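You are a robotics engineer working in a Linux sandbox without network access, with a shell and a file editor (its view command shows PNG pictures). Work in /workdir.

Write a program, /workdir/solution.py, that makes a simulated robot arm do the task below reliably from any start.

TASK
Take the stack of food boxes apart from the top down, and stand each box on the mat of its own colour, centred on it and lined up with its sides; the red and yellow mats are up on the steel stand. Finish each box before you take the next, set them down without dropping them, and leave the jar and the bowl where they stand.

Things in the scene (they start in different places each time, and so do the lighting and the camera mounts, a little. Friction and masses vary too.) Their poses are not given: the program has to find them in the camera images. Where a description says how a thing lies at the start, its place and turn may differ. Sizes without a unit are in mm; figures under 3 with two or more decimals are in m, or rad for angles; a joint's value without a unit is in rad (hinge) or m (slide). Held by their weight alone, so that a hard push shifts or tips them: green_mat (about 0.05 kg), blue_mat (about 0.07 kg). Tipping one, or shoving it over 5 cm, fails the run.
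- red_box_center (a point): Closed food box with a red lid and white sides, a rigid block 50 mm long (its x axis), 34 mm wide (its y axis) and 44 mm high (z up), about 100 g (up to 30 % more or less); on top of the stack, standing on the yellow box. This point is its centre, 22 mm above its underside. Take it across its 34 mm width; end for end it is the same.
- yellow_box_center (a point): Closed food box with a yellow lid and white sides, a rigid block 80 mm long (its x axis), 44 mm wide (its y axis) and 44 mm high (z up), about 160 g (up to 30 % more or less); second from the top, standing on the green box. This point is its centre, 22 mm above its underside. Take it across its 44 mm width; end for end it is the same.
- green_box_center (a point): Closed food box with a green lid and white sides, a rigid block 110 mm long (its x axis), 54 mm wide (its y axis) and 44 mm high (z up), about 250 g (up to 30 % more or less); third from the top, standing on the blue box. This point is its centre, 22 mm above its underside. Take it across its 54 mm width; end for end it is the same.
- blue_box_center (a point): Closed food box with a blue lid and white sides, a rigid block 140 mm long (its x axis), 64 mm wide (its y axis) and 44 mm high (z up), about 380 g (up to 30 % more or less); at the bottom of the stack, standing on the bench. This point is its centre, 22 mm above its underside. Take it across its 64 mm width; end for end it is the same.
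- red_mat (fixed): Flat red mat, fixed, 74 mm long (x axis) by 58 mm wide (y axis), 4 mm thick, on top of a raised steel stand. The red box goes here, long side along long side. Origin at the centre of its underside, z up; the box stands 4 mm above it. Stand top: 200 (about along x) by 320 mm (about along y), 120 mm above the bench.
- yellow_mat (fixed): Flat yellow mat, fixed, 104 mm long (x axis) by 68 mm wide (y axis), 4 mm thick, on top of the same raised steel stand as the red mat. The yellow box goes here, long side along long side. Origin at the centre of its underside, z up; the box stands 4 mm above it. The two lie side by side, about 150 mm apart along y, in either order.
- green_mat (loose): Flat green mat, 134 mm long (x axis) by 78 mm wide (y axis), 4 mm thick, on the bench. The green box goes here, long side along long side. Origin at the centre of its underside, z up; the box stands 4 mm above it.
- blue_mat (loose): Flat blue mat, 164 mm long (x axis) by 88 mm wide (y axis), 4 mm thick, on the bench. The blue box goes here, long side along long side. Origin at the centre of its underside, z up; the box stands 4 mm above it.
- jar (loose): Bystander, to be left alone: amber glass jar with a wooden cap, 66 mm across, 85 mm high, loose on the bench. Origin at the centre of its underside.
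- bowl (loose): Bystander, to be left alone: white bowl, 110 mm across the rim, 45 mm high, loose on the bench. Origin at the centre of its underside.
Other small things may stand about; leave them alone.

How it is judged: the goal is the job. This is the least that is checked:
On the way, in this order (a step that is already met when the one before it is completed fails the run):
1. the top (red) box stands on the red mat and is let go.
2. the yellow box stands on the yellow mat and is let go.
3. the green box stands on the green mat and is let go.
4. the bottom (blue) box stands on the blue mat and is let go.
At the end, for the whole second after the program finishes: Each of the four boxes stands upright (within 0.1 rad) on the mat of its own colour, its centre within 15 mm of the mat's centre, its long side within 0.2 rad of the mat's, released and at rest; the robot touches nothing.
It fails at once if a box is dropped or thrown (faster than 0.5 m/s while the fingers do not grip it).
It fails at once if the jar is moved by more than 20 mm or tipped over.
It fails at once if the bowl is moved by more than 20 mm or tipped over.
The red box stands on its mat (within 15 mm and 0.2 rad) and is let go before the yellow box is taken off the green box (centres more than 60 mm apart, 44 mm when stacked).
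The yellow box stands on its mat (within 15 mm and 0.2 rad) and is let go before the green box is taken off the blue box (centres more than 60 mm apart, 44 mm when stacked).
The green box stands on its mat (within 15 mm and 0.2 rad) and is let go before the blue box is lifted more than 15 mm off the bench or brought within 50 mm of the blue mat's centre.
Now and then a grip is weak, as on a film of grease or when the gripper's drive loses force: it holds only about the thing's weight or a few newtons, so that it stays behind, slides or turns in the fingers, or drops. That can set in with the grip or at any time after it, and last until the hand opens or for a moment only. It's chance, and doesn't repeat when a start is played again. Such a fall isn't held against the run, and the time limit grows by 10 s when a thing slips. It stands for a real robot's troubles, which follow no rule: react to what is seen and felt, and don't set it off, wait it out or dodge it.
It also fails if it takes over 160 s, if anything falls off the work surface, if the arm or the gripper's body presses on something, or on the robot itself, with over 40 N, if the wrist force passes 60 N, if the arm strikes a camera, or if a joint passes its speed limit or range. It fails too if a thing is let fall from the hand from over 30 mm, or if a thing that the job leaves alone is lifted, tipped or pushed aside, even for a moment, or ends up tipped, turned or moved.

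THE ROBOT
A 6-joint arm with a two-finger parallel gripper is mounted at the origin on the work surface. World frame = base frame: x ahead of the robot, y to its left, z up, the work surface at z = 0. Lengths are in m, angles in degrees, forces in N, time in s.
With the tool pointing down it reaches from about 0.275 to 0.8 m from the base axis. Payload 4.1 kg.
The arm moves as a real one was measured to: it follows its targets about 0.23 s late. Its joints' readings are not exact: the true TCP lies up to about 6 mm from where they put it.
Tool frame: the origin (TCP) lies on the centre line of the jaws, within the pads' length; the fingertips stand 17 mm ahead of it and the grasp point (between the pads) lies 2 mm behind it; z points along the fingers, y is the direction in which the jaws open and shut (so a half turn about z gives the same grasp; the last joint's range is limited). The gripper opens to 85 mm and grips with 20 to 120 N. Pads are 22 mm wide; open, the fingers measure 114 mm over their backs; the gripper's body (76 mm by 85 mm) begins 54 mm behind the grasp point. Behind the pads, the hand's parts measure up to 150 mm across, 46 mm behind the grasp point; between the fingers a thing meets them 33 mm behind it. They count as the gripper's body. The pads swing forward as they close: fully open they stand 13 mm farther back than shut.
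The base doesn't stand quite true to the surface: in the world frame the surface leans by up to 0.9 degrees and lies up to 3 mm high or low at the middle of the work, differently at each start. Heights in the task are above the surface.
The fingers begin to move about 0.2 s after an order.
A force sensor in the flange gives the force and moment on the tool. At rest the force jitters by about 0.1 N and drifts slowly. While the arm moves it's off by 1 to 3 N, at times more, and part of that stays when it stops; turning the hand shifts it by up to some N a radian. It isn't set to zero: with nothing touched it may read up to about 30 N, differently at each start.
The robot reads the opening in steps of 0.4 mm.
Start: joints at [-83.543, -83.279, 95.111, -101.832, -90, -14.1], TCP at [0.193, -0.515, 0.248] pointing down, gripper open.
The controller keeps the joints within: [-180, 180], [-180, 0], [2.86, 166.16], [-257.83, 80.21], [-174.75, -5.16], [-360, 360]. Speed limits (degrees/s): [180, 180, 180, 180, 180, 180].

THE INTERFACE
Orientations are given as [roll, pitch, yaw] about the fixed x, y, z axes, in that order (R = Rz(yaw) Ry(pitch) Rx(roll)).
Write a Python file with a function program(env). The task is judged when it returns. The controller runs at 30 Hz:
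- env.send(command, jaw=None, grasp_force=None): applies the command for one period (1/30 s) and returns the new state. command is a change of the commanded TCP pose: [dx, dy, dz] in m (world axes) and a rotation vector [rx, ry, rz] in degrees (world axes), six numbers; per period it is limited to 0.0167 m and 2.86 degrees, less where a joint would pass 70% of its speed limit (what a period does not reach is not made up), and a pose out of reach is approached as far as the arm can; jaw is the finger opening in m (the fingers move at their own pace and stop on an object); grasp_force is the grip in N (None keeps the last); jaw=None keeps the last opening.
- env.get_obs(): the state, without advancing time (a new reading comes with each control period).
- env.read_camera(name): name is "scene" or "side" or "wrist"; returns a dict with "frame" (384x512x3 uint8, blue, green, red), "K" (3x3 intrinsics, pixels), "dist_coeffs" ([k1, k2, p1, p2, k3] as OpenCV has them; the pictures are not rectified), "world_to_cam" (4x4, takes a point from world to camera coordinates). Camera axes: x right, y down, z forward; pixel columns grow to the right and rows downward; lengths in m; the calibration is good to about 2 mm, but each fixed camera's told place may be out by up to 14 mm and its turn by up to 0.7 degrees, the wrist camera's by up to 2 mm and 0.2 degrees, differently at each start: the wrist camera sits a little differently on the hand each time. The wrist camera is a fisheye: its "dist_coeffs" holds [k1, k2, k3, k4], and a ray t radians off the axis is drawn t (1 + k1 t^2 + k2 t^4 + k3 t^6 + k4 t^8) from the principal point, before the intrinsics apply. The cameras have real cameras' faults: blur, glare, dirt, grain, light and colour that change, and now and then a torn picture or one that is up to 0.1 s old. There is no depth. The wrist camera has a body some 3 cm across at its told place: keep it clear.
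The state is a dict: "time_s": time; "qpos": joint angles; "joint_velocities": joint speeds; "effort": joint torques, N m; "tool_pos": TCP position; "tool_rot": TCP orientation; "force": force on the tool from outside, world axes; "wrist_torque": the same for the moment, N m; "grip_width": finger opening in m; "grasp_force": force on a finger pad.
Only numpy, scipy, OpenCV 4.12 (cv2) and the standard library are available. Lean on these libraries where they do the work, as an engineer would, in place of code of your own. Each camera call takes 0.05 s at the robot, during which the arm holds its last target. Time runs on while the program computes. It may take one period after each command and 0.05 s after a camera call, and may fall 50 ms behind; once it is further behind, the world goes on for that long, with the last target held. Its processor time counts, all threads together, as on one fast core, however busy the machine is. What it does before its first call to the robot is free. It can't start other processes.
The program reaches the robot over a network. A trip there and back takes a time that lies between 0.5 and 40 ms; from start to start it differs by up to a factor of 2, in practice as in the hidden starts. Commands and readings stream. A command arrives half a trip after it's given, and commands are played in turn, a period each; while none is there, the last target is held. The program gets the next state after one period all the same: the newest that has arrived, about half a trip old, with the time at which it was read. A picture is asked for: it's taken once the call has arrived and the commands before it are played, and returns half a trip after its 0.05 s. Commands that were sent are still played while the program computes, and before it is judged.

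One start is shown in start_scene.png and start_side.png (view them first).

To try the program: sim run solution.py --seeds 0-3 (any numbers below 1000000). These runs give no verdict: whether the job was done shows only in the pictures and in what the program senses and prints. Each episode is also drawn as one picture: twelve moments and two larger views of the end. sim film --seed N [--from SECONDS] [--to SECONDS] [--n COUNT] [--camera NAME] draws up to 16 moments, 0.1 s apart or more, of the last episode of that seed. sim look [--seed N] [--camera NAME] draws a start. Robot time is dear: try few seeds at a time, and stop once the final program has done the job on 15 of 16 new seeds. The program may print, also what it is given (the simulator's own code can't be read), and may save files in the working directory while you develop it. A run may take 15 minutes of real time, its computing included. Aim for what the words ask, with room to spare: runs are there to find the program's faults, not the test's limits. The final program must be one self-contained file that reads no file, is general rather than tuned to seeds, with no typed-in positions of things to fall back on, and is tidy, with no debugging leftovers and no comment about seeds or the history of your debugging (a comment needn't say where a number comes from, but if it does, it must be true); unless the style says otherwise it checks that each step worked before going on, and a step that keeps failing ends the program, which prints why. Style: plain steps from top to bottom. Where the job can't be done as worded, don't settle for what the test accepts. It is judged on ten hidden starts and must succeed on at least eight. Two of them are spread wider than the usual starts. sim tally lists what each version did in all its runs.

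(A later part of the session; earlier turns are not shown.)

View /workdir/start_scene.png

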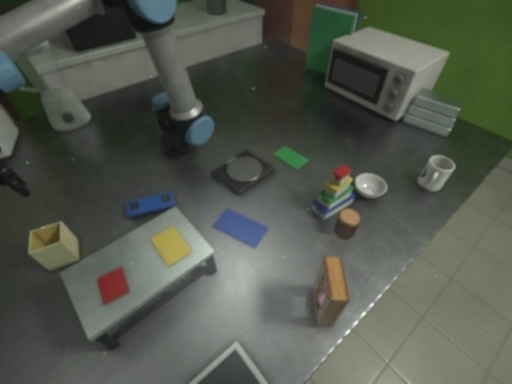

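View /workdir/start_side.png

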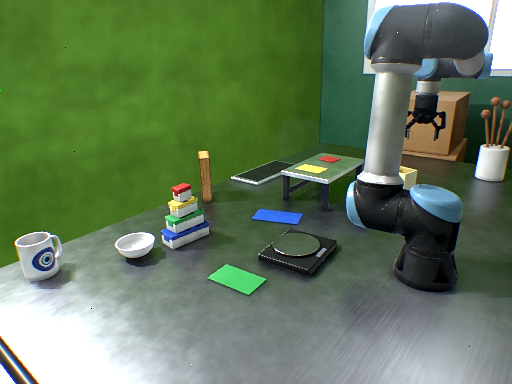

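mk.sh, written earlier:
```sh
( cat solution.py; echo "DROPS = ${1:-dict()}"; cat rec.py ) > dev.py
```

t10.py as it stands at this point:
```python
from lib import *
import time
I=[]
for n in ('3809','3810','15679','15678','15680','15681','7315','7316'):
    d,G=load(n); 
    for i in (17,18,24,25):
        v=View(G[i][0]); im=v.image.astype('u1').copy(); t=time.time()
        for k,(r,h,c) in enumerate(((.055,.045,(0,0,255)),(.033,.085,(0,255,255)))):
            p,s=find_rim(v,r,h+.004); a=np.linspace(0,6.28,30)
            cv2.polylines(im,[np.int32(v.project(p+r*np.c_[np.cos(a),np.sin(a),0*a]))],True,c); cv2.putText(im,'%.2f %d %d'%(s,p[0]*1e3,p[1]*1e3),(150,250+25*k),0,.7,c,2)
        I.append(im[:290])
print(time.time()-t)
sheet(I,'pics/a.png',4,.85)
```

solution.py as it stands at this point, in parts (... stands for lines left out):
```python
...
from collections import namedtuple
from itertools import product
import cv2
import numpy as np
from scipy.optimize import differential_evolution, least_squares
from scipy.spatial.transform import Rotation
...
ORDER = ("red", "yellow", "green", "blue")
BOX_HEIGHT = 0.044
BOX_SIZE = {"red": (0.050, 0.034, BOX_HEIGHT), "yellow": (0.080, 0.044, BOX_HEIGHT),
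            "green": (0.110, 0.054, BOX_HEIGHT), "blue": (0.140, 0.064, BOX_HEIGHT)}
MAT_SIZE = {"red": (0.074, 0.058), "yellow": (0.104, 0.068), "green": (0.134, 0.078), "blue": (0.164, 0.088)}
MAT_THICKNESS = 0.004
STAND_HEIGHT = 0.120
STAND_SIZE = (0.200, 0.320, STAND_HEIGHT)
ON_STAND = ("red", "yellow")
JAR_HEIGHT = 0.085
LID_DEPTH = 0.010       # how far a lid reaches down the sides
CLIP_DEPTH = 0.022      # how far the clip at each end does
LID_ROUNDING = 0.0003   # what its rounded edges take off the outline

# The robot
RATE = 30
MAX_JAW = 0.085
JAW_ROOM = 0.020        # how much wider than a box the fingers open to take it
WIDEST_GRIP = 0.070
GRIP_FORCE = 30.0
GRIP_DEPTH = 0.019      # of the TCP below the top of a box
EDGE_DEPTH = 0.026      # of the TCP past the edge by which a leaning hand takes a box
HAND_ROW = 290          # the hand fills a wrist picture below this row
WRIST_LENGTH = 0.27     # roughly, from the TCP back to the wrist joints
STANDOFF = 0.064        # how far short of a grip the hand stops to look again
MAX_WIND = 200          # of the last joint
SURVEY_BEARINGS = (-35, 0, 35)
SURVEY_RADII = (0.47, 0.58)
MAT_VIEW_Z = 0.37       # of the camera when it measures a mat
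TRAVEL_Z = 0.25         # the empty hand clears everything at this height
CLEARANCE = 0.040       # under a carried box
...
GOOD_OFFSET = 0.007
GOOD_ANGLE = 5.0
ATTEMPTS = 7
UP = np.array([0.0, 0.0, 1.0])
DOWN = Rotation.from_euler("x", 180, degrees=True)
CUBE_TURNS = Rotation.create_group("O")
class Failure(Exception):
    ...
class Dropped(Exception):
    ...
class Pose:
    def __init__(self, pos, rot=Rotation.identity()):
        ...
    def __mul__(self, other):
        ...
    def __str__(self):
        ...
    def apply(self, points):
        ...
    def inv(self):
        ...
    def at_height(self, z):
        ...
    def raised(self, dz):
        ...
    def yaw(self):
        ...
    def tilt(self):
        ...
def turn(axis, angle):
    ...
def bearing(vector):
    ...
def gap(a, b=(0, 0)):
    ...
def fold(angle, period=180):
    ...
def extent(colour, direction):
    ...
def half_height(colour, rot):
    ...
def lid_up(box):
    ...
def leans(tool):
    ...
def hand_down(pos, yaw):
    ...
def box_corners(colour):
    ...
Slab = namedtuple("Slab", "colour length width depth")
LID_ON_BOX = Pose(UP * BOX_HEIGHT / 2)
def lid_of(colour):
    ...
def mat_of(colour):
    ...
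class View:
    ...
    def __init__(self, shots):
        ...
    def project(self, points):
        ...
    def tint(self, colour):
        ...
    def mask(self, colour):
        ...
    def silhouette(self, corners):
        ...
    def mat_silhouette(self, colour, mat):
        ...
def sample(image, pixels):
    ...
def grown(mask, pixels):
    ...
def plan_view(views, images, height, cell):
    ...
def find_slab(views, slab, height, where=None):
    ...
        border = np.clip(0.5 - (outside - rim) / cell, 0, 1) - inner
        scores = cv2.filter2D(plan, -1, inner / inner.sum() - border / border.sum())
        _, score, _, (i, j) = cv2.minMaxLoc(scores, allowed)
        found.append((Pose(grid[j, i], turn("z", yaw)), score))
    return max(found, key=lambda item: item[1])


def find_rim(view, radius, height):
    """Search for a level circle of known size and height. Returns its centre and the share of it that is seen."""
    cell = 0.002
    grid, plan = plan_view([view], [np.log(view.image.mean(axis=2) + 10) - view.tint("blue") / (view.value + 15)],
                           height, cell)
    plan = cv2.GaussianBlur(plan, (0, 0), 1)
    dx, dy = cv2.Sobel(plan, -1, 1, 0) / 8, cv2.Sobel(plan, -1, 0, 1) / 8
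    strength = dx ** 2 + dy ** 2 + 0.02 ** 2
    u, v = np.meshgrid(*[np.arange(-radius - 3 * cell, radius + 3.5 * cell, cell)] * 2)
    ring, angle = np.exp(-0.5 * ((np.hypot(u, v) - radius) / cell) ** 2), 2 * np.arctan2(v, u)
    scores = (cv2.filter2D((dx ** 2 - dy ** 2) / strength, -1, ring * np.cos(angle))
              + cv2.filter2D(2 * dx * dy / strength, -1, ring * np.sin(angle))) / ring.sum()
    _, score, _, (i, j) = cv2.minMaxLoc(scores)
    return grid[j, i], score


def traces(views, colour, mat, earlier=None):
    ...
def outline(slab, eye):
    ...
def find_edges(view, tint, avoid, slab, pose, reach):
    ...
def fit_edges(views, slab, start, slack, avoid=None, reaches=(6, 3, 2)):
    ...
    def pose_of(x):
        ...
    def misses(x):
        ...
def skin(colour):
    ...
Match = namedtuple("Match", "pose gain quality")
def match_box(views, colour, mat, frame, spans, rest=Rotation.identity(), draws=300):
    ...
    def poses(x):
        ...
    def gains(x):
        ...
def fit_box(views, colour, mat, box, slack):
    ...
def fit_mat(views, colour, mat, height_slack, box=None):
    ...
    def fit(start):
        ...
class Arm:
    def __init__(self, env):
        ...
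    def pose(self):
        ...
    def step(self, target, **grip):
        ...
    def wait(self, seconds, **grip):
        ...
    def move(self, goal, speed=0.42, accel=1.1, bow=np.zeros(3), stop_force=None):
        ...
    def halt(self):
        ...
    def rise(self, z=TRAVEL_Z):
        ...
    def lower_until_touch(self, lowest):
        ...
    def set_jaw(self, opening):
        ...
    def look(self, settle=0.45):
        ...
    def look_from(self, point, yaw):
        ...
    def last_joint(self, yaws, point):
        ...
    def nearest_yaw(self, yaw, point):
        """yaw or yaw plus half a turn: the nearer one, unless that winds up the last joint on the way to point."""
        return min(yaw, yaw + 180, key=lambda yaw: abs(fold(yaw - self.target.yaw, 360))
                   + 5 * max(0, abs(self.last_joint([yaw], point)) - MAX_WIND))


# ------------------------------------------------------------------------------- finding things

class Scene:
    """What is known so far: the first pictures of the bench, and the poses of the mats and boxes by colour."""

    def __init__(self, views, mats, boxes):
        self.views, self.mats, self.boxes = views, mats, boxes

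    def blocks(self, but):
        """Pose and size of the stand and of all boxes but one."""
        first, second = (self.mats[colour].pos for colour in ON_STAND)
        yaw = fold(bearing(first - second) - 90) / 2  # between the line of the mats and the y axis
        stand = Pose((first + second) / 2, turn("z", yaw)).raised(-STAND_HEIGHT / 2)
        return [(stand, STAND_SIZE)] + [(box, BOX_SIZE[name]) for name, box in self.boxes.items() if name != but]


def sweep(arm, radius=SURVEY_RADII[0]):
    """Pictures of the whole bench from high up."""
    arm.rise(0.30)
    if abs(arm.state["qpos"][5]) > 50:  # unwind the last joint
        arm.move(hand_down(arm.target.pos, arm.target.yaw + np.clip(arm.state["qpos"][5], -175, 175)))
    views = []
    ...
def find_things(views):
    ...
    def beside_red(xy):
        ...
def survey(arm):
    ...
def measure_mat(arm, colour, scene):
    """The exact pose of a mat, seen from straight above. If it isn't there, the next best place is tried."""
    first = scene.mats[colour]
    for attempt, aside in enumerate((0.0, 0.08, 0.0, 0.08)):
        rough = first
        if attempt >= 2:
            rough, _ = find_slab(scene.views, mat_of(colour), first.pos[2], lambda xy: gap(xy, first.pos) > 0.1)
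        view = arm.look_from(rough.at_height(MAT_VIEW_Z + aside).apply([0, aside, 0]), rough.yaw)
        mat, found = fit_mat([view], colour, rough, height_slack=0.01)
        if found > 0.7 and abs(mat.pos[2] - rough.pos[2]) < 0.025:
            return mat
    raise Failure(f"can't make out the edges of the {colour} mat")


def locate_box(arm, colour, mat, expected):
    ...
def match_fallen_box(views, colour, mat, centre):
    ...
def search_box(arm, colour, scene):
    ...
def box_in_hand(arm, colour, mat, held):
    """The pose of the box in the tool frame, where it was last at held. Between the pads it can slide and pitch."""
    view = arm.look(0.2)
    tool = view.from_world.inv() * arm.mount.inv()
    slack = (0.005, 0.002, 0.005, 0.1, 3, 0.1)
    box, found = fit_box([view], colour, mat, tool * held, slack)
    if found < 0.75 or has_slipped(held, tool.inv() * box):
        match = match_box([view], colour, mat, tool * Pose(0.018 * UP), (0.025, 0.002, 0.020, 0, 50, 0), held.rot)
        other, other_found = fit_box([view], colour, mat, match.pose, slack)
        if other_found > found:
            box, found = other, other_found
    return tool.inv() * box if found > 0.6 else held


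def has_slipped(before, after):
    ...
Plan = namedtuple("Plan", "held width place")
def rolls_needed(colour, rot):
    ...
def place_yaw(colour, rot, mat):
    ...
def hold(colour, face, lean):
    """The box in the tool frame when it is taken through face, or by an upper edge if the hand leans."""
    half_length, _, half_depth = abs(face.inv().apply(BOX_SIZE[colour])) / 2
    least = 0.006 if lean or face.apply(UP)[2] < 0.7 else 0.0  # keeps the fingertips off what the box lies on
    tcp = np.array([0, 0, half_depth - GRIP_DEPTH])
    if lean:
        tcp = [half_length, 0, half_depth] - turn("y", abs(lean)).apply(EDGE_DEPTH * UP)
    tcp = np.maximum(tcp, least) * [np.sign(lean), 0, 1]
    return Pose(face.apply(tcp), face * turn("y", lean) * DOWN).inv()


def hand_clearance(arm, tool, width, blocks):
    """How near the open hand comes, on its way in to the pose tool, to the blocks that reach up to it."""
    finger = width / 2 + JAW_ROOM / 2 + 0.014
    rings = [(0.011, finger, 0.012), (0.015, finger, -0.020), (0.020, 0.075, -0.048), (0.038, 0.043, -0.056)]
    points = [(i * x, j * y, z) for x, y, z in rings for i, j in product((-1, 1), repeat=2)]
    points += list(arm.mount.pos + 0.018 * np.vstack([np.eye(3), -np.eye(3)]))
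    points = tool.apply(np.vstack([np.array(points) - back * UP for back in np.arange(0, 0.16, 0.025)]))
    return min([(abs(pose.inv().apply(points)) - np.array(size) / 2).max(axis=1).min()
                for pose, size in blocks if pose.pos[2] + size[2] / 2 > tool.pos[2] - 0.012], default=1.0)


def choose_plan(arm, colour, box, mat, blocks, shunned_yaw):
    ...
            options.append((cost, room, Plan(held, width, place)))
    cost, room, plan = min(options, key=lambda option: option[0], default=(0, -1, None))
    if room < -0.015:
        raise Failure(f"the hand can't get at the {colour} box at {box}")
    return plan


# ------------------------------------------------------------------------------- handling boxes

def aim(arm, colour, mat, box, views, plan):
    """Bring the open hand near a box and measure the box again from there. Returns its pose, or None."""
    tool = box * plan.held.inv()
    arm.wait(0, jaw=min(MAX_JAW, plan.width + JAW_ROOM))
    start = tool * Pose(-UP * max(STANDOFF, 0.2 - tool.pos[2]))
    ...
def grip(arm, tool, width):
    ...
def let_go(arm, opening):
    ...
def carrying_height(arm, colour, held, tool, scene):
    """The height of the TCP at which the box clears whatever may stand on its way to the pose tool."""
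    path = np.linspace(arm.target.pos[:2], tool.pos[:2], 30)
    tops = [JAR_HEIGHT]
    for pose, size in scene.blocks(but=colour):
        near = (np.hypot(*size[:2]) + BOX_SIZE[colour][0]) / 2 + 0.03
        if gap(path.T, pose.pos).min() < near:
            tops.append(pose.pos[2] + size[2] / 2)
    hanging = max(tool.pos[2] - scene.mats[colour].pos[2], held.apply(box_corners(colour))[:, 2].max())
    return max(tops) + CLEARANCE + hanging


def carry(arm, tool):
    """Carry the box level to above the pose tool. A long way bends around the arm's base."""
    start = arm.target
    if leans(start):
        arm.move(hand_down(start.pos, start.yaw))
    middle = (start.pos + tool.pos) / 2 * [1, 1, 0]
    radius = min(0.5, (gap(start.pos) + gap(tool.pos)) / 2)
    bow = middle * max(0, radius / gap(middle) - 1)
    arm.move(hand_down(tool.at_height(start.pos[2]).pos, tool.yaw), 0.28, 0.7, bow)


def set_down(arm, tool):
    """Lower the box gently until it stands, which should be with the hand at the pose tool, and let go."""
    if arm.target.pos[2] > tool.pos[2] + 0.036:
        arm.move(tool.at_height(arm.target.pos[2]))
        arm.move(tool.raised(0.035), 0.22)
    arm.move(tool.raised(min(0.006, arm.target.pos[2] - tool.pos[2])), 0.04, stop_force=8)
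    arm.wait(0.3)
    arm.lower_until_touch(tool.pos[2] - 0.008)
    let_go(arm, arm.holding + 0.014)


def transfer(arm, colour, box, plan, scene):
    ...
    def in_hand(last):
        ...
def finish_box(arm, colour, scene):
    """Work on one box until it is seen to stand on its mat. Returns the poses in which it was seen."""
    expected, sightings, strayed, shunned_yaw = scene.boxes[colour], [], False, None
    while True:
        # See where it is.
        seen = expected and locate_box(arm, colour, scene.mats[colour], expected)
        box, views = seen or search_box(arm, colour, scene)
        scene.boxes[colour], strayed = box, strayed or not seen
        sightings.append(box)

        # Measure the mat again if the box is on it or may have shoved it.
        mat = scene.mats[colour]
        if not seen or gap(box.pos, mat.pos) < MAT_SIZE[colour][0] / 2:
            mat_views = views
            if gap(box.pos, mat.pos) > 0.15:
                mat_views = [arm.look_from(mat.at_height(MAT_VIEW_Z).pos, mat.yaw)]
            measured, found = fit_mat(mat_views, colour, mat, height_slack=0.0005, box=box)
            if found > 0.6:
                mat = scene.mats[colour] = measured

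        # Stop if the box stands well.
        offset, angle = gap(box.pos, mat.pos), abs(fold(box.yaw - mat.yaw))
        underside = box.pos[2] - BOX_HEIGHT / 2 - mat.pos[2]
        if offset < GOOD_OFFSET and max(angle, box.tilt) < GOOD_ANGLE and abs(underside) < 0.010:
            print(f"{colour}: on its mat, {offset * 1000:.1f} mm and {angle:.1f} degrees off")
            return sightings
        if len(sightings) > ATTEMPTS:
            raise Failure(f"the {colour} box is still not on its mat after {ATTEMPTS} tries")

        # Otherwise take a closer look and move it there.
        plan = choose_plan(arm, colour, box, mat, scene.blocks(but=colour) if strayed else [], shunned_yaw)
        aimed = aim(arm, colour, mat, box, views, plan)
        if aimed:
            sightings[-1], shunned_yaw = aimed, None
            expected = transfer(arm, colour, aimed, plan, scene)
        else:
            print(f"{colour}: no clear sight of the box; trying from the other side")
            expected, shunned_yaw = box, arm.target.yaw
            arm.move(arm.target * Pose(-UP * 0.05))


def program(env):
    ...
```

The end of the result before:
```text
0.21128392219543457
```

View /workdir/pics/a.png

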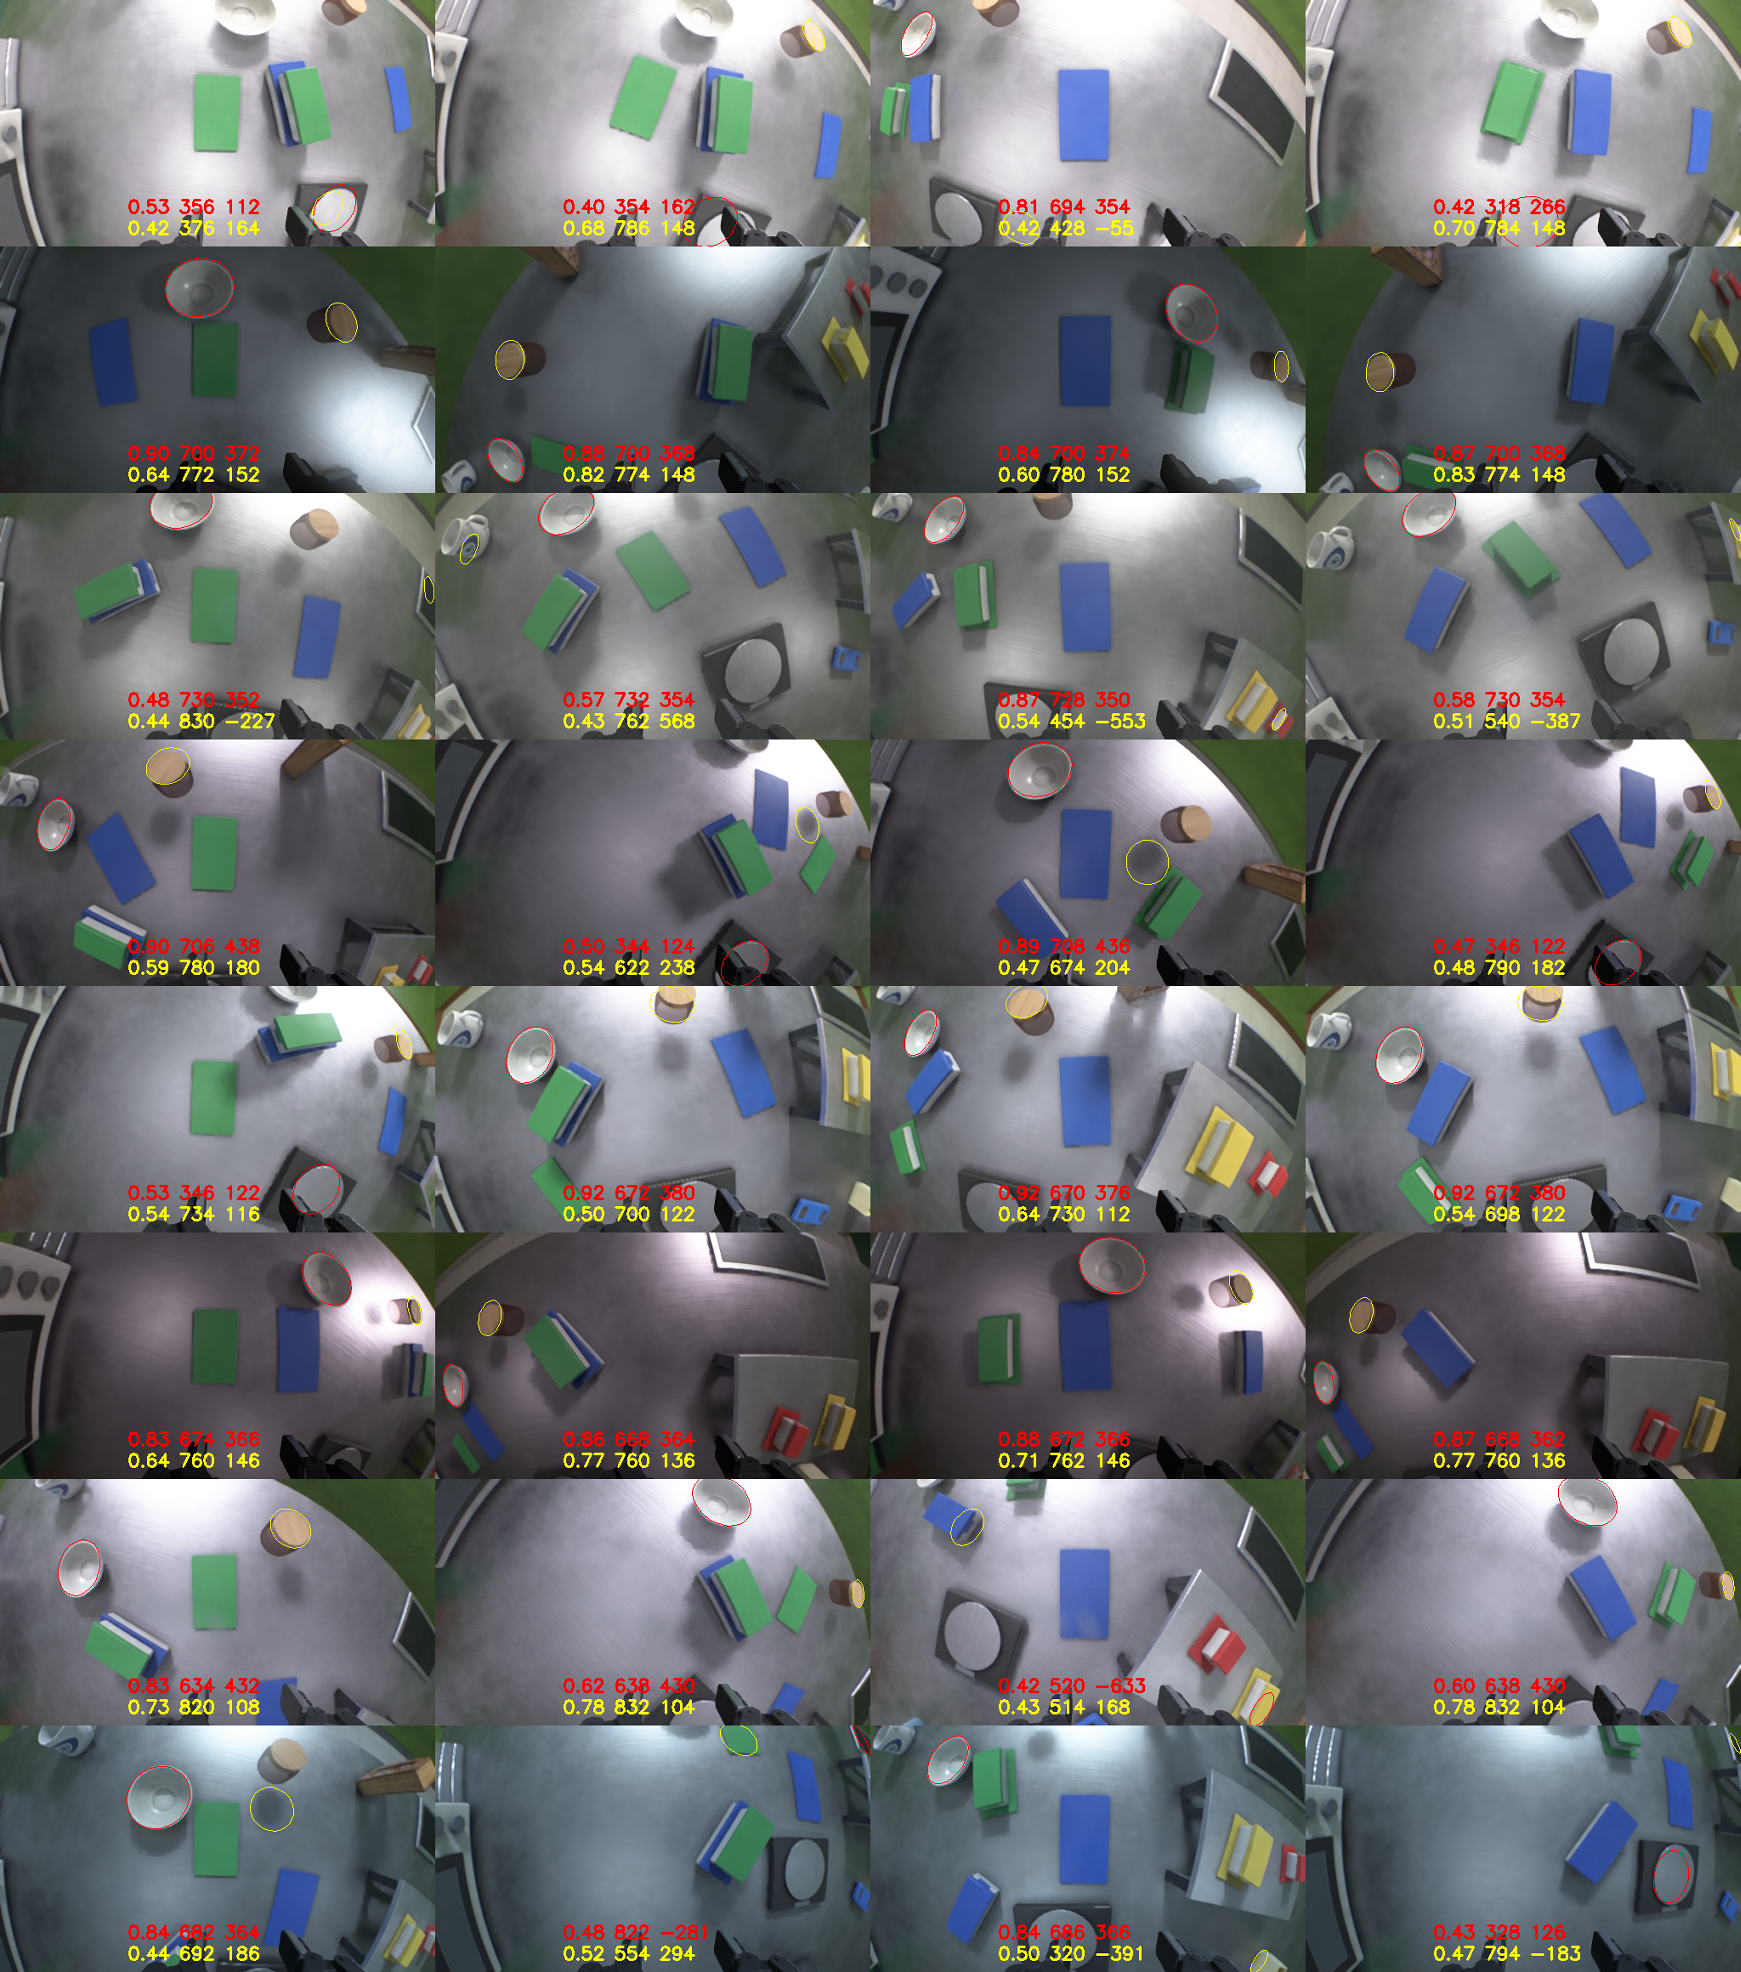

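```bash
cd /workdir; python3 - <<'E'
s=open('/workdir/dbg.py').read()
def rep(a,b,n=1):
    global s
    assert s.count(a)==n,(a,s.count(a))
    s=s.replace(a,b)
def between(a,b,new):
    global s
    i=s.index(a); j=s.index(b,i) if b else len(s)
    s=s[:i]+new+s[j:]
rep('''JAR_HEIGHT = 0.085
''','''BYSTANDERS = {"bowl": (0.055, 0.045), "jar": (0.033, 0.085)}  # radius and height
''')
rep("tops = [JAR_HEIGHT]","tops = [height for _, height in BYSTANDERS.values()]")
rep("JAW_ROOM = 0.020        # how much wider than a box the fingers open to take it\n",
"""JAW_ROOM = 0.014        # how much wider than a box the fingers open to take it
RELEASE_ROOM = 0.005    # and to let go of it
""")
rep("let_go(arm, arm.holding + 0.014)","let_go(arm, arm.holding + RELEASE_ROOM)")
between("def find_rim(","    plan = cv2.GaussianBlur(plan",'''def find_rim(view, name):
    """Search for the bowl's bright rim or the jar's wooden cap. Returns its centre and the share of it that is seen."""
    cell, (radius, height) = 0.002, BYSTANDERS[name]
    b, g, r = cv2.split(view.image)
    image = np.log(view.value + 10) if name == "bowl" else np.minimum(r - g, g - b).clip(0) / view.value.mean()
    grid, plan = plan_view([view], [image], height, cell)
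''')
between("class Scene:","    def blocks",'''class Scene:
    """What is known so far: the first pictures of the bench, and where the mats, boxes and bystanders are."""

    def __init__(self, views, mats, boxes):
        self.views, self.mats, self.boxes = views, mats, boxes
        self.rims = {}  # name: centre and score of the best sighting

    def note_bystanders(self, views):
        for view, name in product(views, BYSTANDERS):
            centre, score = find_rim(view, name)
            if score > self.rims.get(name, (None, 0.58))[1]:
                self.rims[name] = centre, score

''')
rep('''        if found > 0.7 and abs(mat.pos[2] - rough.pos[2]) < 0.025:
''','''        if found > 0.7 and abs(mat.pos[2] - rough.pos[2]) < 0.025:
            scene.note_bystanders([view])
''')
between("def hold(","    half_length",'''def hold(colour, face, lean, shift):
    """The box in the tool frame when taken through face: shift off its middle, or by an edge if the hand leans."""
''')
rep("np.maximum(tcp, least) * [np.sign(lean), 0, 1]","np.maximum(tcp, least) * [np.sign(lean), 0, 1] + [shift, 0, 0]")
between("def hand_clearance(","# ------------------------------------------------------------------------------- handling",'''def hand_clearance(arm, colour, tool, width, scene):
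    """How near the open hand comes, on its way in to the pose tool, to the other things that reach up to it."""
    finger = width / 2 + JAW_ROOM / 2 + 0.015
    levels = [(0.011, finger, 0.012), (0.014, finger, -0.020), (0.020, 0.075, -0.048), (0.038, 0.043, -0.056)]
    points = [(i * x, j * y, z) for x, y, z in levels for i, j in product((-1, 0, 1), (-1, 1))]
    points += list(arm.mount.pos + 0.018 * np.vstack([np.eye(3), -np.eye(3)]))
    points = tool.apply(np.vstack([np.array(points) - back * UP for back in np.arange(0, 0.16, 0.025)]))
    rooms = [(abs(pose.inv().apply(points)) - np.array(size) / 2).max(axis=1).min()
             for pose, size in scene.blocks(but=colour) if pose.pos[2] + size[2] / 2 > tool.pos[2] - 0.012]
    rooms += [np.maximum(gap(points.T, centre) - BYSTANDERS[name][0], points[:, 2] - centre[2]).min()
              for name, (centre, _) in scene.rims.items()]
    return min(rooms, default=1.0)


def choose_plan(arm, colour, box, scene, strayed, shunned_yaw):
    """The best way to take a box and put it on its mat.

    An upright box is taken from above, off its middle if that keeps the fingers away from something.
    One that has tumbled is first brought to its mat, where there is room, and then rolled over there:
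    taken with the hand leaning one way and put down with it leaning the other.
    """
    mat = scene.mats[colour]
    at_mat = gap(box.pos, mat.pos) < 0.03
    highest = (box.rot * CUBE_TURNS).apply(UP)[:, 2].max()
    options = []
    for face in CUBE_TURNS:  # z out of the upper face, y from pad to pad
        length, width, _ = abs(face.inv().apply(BOX_SIZE[colour]))
        if (box.rot * face).apply(UP)[2] < highest - 1e-6 or width > WIDEST_GRIP:
            continue
        ways = [(0, 0, shift) for shift in (0, 0.012, -0.012, 0.024, -0.024) if abs(shift) < length / 2 - 0.030 or not shift]
        if strayed:
            ways += [(30, 0, 0), (-30, 0, 0), (45, -90, 0), (-45, 90, 0)]
        for (lean, roll, shift), half_turn in product(ways, (0, 180)):
            held = hold(colour, face, lean, shift)
            rot = turn("y", roll) * face.inv()
            rot = turn("z", place_yaw(colour, rot, mat) + half_turn) * rot
            place = Pose(mat.pos + half_height(colour, rot) * UP, rot)
            take, put = box * held.inv(), place * held.inv()
            wrists = [gap(tool.apply(-WRIST_LENGTH * UP)) for tool in (take, put)]
            if take.tilt < 125 or (lean and not 0.3 < min(wrists) <= max(wrists) < 0.78):
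                continue
            rooms = np.array([hand_clearance(arm, colour, tool, width, scene) for tool in (take, put)])
            wind = max(abs(arm.last_joint([take.yaw], take.pos)), abs(arm.last_joint([take.yaw, put.yaw], put.pos)))
            turning = abs(fold(np.diff([arm.target.yaw, take.yaw, put.yaw]), 360)).sum()
            cost = (turning + 5 * max(0, wind - MAX_WIND)
                    + 300 * (shunned_yaw is not None and abs(fold(take.yaw - shunned_yaw, 360)) < 45)
                    + 400 * (abs(width - BOX_SIZE[colour][1]) > 0.001)
                    + 1e4 * abs(shift)
                    + 1000 * rolls_needed(colour, rot)
                    + (300 if at_mat else 1600) * bool(lean)
                    + 2e5 * (0.012 - rooms).clip(0).sum())
            options.append((cost, rooms.min(), Plan(held, width, place)))
    _, room, plan = min(options, key=lambda option: option[0], default=(0, -1, None))
    print("  plan", _, room, [round(o[1], 3) for o in options[:10:2]], plan.held, scene.rims) #DBG
    if room < (-0.015 if strayed else -0.030):
        raise Failure(f"the hand has no room to move the {colour} box from {box}")
    return plan


''')
rep('''        plan = choose_plan(arm, colour, box, mat, scene.blocks(but=colour) if strayed else [], shunned_yaw)
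''','''        scene.note_bystanders(views)
        plan = choose_plan(arm, colour, box, scene, strayed, shunned_yaw)
''')
rep('''        match = match_box([view], colour, mat, tool * Pose(0.018 * UP), (0.025, 0.002, 0.020, 0, 50, 0), held.rot)
''','''        middle = tool * Pose([held.pos[0], 0, 0.018])
        match = match_box([view], colour, mat, middle, (0.025, 0.002, 0.020, 0, 50, 0), held.rot)
''')
rep('''        ways = [(0, 0, shift) for shift in (0, 0.012, -0.012, 0.024, -0.024) if abs(shift) < length / 2 - 0.030 or not shift]
''','''        ways = [(0, 0, 0)]
        if length > 0.1:
            ways += [(0, 0, shift) for shift in (0.012, -0.012, 0.024, -0.024)]
''')
rep('''    middle = (start.pos''','''    middle = (start.pos''')
open('/workdir/dbg.py','w').write(s)
s=open('/workdir/t10.py').read()
rep("p,s=find_rim(v,r,h+.004)","p,s=find_rim(v,('bowl','jar')[k])")
open('/workdir/t10.py','w').write(s)
E
sh mk.sh; awk 'length>120{print FILENAME": "FNR}' solution.py; python3 t10.py
```

View /workdir/pics/a.png

```text
0.22083306312561035
```

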